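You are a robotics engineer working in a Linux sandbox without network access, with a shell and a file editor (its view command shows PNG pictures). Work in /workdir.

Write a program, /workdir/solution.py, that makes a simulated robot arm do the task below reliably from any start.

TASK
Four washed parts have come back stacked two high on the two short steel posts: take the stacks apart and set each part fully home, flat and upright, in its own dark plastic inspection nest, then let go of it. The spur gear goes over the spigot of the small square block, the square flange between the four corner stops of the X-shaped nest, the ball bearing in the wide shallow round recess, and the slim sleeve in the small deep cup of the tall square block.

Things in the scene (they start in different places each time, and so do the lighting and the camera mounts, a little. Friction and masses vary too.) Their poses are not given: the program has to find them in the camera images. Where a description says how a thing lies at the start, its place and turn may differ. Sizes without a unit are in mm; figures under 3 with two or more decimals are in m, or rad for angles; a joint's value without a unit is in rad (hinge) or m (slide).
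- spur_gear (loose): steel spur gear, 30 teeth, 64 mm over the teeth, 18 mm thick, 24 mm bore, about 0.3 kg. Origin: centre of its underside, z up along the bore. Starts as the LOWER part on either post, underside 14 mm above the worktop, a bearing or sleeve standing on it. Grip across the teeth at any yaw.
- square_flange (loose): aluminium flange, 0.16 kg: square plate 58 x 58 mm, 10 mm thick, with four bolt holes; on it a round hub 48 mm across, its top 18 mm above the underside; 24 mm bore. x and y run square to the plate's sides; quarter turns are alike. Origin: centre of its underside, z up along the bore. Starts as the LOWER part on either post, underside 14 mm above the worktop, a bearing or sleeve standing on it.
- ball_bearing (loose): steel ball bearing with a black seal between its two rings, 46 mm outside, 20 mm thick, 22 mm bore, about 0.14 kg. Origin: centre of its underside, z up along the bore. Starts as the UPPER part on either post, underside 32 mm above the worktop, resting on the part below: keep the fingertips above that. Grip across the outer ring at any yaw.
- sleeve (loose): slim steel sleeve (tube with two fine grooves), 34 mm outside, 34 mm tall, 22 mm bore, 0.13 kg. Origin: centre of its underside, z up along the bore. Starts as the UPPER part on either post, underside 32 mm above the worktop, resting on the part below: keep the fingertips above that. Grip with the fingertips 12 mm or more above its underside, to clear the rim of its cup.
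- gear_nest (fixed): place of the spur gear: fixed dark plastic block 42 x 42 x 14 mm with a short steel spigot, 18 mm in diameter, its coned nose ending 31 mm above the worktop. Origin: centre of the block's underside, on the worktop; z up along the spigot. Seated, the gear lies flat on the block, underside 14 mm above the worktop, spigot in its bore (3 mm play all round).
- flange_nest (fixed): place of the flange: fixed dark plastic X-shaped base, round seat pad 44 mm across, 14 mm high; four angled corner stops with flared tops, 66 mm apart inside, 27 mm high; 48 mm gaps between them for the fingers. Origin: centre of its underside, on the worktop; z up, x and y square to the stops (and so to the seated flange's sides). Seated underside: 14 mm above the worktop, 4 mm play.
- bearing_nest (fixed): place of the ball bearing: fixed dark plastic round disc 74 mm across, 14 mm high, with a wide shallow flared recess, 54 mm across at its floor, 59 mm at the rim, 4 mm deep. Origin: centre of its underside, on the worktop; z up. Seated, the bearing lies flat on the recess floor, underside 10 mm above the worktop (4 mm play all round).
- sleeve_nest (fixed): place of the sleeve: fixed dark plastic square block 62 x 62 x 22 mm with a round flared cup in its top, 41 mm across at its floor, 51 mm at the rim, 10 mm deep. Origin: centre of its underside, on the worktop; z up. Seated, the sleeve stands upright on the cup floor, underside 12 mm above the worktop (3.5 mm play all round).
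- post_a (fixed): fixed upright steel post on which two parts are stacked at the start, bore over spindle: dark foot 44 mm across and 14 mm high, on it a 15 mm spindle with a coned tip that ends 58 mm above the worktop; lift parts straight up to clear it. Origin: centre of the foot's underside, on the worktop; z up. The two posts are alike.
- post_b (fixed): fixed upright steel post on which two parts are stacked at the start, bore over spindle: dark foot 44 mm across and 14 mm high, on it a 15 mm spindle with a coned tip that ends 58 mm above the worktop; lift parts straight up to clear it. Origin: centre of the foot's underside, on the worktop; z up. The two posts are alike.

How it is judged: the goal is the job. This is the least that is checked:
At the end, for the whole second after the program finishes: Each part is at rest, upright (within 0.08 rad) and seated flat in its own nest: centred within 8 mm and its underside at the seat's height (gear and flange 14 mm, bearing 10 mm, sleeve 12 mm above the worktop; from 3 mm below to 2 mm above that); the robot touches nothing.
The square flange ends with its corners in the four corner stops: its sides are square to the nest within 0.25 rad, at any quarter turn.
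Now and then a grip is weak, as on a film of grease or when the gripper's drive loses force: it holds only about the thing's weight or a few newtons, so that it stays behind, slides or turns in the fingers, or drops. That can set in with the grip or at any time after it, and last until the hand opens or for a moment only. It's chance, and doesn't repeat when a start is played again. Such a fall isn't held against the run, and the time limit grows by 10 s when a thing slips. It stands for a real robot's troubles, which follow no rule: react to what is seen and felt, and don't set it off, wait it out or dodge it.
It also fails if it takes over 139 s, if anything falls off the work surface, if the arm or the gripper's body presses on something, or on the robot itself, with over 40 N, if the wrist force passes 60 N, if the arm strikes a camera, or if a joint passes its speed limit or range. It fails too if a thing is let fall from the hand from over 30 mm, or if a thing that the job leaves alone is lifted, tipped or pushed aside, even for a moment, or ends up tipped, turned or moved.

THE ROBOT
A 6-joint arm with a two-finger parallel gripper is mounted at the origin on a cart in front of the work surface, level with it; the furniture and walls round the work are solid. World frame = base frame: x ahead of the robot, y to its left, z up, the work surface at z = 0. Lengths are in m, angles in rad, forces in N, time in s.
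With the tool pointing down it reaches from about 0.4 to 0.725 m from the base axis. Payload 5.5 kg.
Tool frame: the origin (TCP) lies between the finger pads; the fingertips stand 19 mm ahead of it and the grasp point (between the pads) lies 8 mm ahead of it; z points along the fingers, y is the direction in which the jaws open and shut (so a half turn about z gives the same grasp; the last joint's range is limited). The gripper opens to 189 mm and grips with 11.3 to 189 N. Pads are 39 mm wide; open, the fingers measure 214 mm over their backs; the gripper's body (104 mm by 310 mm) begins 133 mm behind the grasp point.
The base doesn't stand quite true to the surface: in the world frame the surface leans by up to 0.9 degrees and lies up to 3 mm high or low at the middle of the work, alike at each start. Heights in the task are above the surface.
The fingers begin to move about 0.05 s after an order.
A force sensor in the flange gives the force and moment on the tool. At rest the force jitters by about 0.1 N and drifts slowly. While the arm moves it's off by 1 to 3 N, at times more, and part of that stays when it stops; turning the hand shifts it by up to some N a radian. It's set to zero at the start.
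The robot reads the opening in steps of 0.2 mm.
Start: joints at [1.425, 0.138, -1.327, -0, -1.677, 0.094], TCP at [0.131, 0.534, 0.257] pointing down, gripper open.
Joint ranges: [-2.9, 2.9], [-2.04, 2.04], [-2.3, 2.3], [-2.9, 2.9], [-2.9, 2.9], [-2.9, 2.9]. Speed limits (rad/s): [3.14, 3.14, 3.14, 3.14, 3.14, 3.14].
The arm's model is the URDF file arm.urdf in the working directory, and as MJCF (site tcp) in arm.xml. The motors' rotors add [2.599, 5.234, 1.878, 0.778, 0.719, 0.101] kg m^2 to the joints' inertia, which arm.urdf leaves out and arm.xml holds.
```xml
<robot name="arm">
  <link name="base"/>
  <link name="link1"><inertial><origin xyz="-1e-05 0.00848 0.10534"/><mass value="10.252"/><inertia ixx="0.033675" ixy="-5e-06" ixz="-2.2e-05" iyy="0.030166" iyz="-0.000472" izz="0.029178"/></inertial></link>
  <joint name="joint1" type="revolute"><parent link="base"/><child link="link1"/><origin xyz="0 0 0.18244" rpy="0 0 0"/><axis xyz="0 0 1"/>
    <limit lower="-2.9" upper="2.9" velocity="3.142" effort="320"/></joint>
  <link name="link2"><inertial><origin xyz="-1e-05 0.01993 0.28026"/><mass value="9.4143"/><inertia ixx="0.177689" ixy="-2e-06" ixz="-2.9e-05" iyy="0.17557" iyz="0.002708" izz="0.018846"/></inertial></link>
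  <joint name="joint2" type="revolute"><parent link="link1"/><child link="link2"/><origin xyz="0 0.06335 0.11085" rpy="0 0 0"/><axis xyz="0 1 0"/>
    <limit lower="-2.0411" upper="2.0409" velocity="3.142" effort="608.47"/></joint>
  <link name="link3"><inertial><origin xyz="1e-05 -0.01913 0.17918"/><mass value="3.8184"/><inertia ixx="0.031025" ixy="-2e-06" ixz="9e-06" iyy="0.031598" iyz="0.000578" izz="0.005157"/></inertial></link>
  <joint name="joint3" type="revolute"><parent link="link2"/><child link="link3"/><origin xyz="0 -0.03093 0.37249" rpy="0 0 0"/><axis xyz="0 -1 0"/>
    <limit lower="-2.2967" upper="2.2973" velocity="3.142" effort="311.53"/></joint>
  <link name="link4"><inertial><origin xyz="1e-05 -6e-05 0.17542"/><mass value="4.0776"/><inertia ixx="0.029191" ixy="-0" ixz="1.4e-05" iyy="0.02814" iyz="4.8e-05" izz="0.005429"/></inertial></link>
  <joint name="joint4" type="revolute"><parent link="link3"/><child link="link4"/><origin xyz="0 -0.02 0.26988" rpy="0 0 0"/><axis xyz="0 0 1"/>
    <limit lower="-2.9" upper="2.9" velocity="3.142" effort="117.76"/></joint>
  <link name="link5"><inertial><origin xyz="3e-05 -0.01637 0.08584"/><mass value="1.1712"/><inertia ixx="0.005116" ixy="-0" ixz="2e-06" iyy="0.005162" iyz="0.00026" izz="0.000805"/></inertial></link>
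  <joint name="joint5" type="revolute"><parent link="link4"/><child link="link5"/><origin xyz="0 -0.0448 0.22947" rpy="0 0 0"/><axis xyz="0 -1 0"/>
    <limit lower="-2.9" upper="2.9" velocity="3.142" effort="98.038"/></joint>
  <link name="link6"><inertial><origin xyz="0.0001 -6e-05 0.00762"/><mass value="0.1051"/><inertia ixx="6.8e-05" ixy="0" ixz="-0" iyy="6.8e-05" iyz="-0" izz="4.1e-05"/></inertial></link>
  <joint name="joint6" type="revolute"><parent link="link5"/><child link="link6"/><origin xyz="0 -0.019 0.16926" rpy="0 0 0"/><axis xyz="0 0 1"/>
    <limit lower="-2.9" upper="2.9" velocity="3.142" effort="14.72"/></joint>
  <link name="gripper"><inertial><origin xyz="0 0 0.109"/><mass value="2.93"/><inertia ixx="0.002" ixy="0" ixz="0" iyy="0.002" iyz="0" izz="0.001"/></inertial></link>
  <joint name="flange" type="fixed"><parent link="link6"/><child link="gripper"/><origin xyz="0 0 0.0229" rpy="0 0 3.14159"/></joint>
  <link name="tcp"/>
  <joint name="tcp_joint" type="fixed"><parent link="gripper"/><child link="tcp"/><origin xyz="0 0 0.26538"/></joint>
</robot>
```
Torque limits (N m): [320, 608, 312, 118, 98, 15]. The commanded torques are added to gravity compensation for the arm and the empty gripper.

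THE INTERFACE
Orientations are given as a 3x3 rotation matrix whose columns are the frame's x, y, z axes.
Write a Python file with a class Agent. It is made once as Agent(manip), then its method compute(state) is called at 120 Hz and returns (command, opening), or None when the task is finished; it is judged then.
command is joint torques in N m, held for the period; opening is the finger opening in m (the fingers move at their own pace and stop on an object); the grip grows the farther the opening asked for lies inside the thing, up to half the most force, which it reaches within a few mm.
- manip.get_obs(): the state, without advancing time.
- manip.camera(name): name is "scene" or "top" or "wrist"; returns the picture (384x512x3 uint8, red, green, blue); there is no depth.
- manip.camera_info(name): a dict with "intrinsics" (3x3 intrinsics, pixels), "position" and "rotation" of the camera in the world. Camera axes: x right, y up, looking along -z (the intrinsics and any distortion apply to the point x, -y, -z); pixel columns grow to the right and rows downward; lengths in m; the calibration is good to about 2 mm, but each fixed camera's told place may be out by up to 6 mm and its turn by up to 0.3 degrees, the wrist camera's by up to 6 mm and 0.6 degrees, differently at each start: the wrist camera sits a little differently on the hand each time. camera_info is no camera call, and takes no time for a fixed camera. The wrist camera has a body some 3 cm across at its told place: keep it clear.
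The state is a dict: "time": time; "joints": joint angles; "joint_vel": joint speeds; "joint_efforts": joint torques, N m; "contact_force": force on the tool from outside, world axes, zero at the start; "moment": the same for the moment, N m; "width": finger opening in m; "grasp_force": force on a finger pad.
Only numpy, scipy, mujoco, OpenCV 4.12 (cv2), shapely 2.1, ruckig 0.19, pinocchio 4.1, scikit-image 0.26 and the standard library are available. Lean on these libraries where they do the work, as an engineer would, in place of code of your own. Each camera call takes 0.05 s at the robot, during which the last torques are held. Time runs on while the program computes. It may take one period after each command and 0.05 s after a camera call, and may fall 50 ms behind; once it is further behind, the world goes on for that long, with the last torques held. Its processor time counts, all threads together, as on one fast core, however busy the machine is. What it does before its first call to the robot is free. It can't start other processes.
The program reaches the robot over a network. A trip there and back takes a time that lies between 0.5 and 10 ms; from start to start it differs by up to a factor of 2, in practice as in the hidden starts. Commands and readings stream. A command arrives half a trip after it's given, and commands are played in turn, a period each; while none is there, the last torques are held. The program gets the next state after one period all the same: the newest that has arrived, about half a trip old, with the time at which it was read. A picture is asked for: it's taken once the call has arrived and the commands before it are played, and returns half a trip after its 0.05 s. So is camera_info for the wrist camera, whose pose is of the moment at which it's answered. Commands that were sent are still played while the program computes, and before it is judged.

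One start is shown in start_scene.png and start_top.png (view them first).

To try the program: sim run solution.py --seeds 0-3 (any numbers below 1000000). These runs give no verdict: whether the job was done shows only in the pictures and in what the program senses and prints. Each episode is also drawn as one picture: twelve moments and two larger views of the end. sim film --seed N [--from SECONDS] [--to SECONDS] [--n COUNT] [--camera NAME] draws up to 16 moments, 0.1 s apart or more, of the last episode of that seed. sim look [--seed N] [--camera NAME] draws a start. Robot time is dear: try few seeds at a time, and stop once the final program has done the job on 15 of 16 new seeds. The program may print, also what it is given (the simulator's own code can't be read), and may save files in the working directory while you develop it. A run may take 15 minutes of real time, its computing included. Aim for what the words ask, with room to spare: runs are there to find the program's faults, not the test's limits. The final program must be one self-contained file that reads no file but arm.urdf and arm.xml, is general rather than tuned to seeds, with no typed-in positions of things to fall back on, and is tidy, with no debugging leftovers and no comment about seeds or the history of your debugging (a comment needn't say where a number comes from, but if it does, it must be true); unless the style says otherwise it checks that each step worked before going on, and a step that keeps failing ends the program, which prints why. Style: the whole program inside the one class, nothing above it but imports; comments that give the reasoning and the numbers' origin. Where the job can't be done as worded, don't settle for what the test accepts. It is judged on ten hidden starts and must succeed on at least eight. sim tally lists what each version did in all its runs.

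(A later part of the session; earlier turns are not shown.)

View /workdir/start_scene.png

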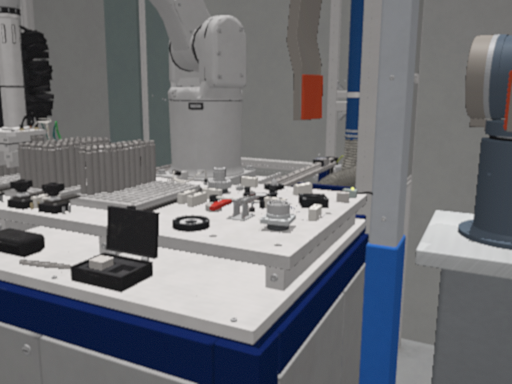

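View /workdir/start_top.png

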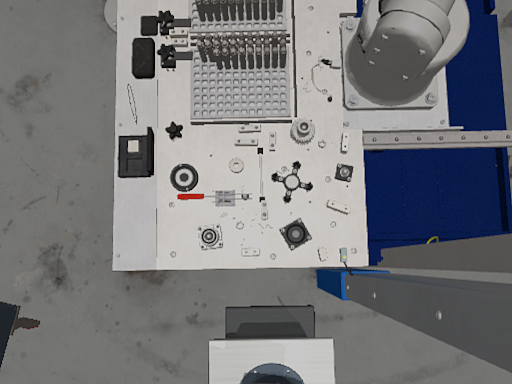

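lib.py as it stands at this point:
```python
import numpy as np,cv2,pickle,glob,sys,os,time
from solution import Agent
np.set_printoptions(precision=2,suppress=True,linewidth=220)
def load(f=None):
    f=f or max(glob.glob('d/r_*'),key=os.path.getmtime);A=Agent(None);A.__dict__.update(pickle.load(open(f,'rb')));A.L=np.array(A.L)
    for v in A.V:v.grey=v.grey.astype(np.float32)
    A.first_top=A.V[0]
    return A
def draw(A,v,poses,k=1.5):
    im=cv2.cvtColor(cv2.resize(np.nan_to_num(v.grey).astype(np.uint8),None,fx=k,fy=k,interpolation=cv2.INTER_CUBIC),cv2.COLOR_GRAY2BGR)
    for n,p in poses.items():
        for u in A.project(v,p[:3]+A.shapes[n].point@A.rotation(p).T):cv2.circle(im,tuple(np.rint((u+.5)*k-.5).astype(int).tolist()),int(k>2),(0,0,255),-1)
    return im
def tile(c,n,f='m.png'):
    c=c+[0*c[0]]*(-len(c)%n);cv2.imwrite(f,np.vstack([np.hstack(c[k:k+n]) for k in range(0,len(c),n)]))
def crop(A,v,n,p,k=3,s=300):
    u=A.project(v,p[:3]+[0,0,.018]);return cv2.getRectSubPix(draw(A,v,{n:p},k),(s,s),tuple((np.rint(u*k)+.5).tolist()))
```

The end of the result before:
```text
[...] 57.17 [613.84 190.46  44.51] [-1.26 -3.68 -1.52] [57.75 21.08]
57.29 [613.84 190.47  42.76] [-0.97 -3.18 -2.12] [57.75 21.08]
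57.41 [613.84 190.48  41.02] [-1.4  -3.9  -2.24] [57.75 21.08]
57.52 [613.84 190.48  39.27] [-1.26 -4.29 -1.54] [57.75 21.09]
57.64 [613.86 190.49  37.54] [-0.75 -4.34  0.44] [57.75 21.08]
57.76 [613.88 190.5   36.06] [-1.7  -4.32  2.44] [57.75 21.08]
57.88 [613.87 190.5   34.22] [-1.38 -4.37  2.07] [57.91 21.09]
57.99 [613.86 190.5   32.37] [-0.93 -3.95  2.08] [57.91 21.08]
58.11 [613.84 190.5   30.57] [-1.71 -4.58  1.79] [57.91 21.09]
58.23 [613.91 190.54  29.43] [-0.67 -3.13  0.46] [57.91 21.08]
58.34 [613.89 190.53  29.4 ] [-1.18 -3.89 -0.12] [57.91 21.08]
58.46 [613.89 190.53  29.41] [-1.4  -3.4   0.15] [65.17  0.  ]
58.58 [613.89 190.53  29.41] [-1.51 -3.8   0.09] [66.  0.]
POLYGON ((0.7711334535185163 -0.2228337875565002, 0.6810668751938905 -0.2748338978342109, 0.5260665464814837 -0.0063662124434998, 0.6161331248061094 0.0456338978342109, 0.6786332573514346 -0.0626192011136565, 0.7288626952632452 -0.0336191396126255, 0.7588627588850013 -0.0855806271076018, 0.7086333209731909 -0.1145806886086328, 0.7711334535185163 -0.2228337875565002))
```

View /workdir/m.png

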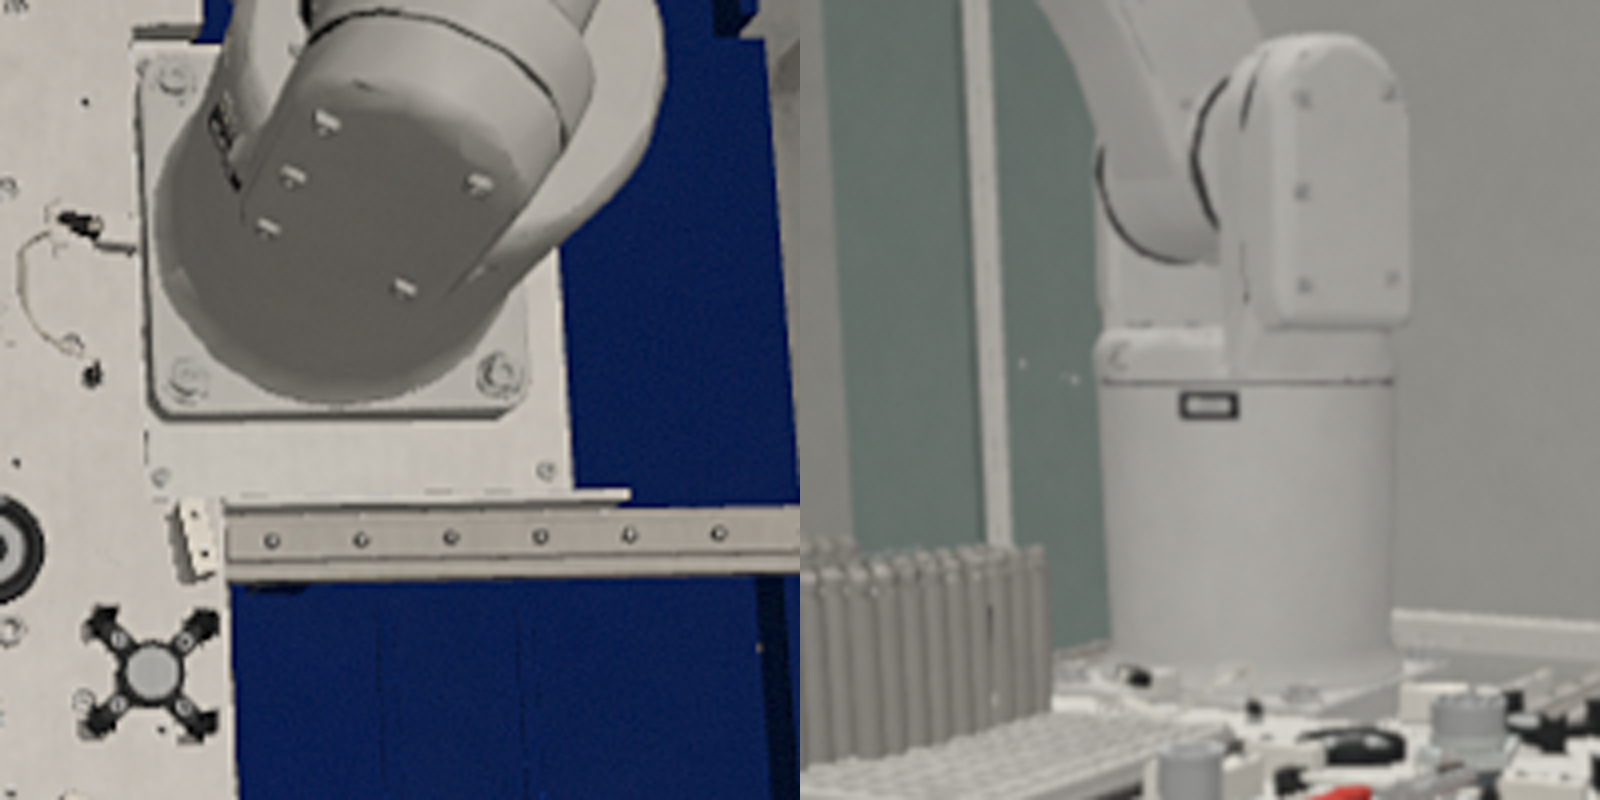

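```bash
cd /workdir; python3 -c "
from lib import *
o=pickle.load(open(sorted(glob.glob('d/probe*'))[0],'rb'))
def ray(i,u): return i['rotation']@(np.linalg.solve(i['intrinsics'],[*u,1])*[1,-1,-1])
t=o['top'][1];s=o['scene'][1]
for u,w in [((268,227),(1303,285)),((404,287),(1392,278)),((325,122),(1303,97)),((480,182),(1390,95)),((225,145),(1208,406)),((187,378),(1135,690))]:
    a=ray(t,np.array(u)/4+(300,0));b=ray(s,(np.array(w)-(800,0))/4+(100,0))
    l=np.linalg.lstsq(np.c_[a,-b],s['position']-t['position'],rcond=None)[0]
    print((t['position']+l[0]*a)*1e3,(s['position']+l[1]*b)*1e3)
from types import SimpleNamespace as NS
A=Agent(None);C=[]
import shapely
G=shapely.union_all([A.FURNITURE])
for k in ('top','scene'):
  im=cv2.resize(o[k][0][...,::-1],None,fx=2,fy=2,interpolation=2);v=NS(wrist=False,**o[k][1])
  for g in G.geoms:
    for z in (0,.3,.6,.9):cv2.polylines(im,[(A.project(v,np.array([(*p,z) for p in g.exterior.coords]))*2).astype(np.int32)],1,(0,255,0))
  C.append(im)
tile(C,2)
"
```

View /workdir/m.png

```text
[ 757.64 -215.51  302.89] [ 759.76 -214.3   303.42]
[ 721.85 -283.08  309.71] [ 724.08 -281.94  310.16]
[ 758.57 -213.64  429.22] [ 758.25 -213.83  429.13]
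[ 725.76 -281.5   436.63] [ 725.52 -281.63  436.58]
[ 838.96 -213.52  219.06] [ 838.94 -213.53  219.05]
[ 772.98 -230.78   -4.01] [ 875.37 -164.8    14.94]
```

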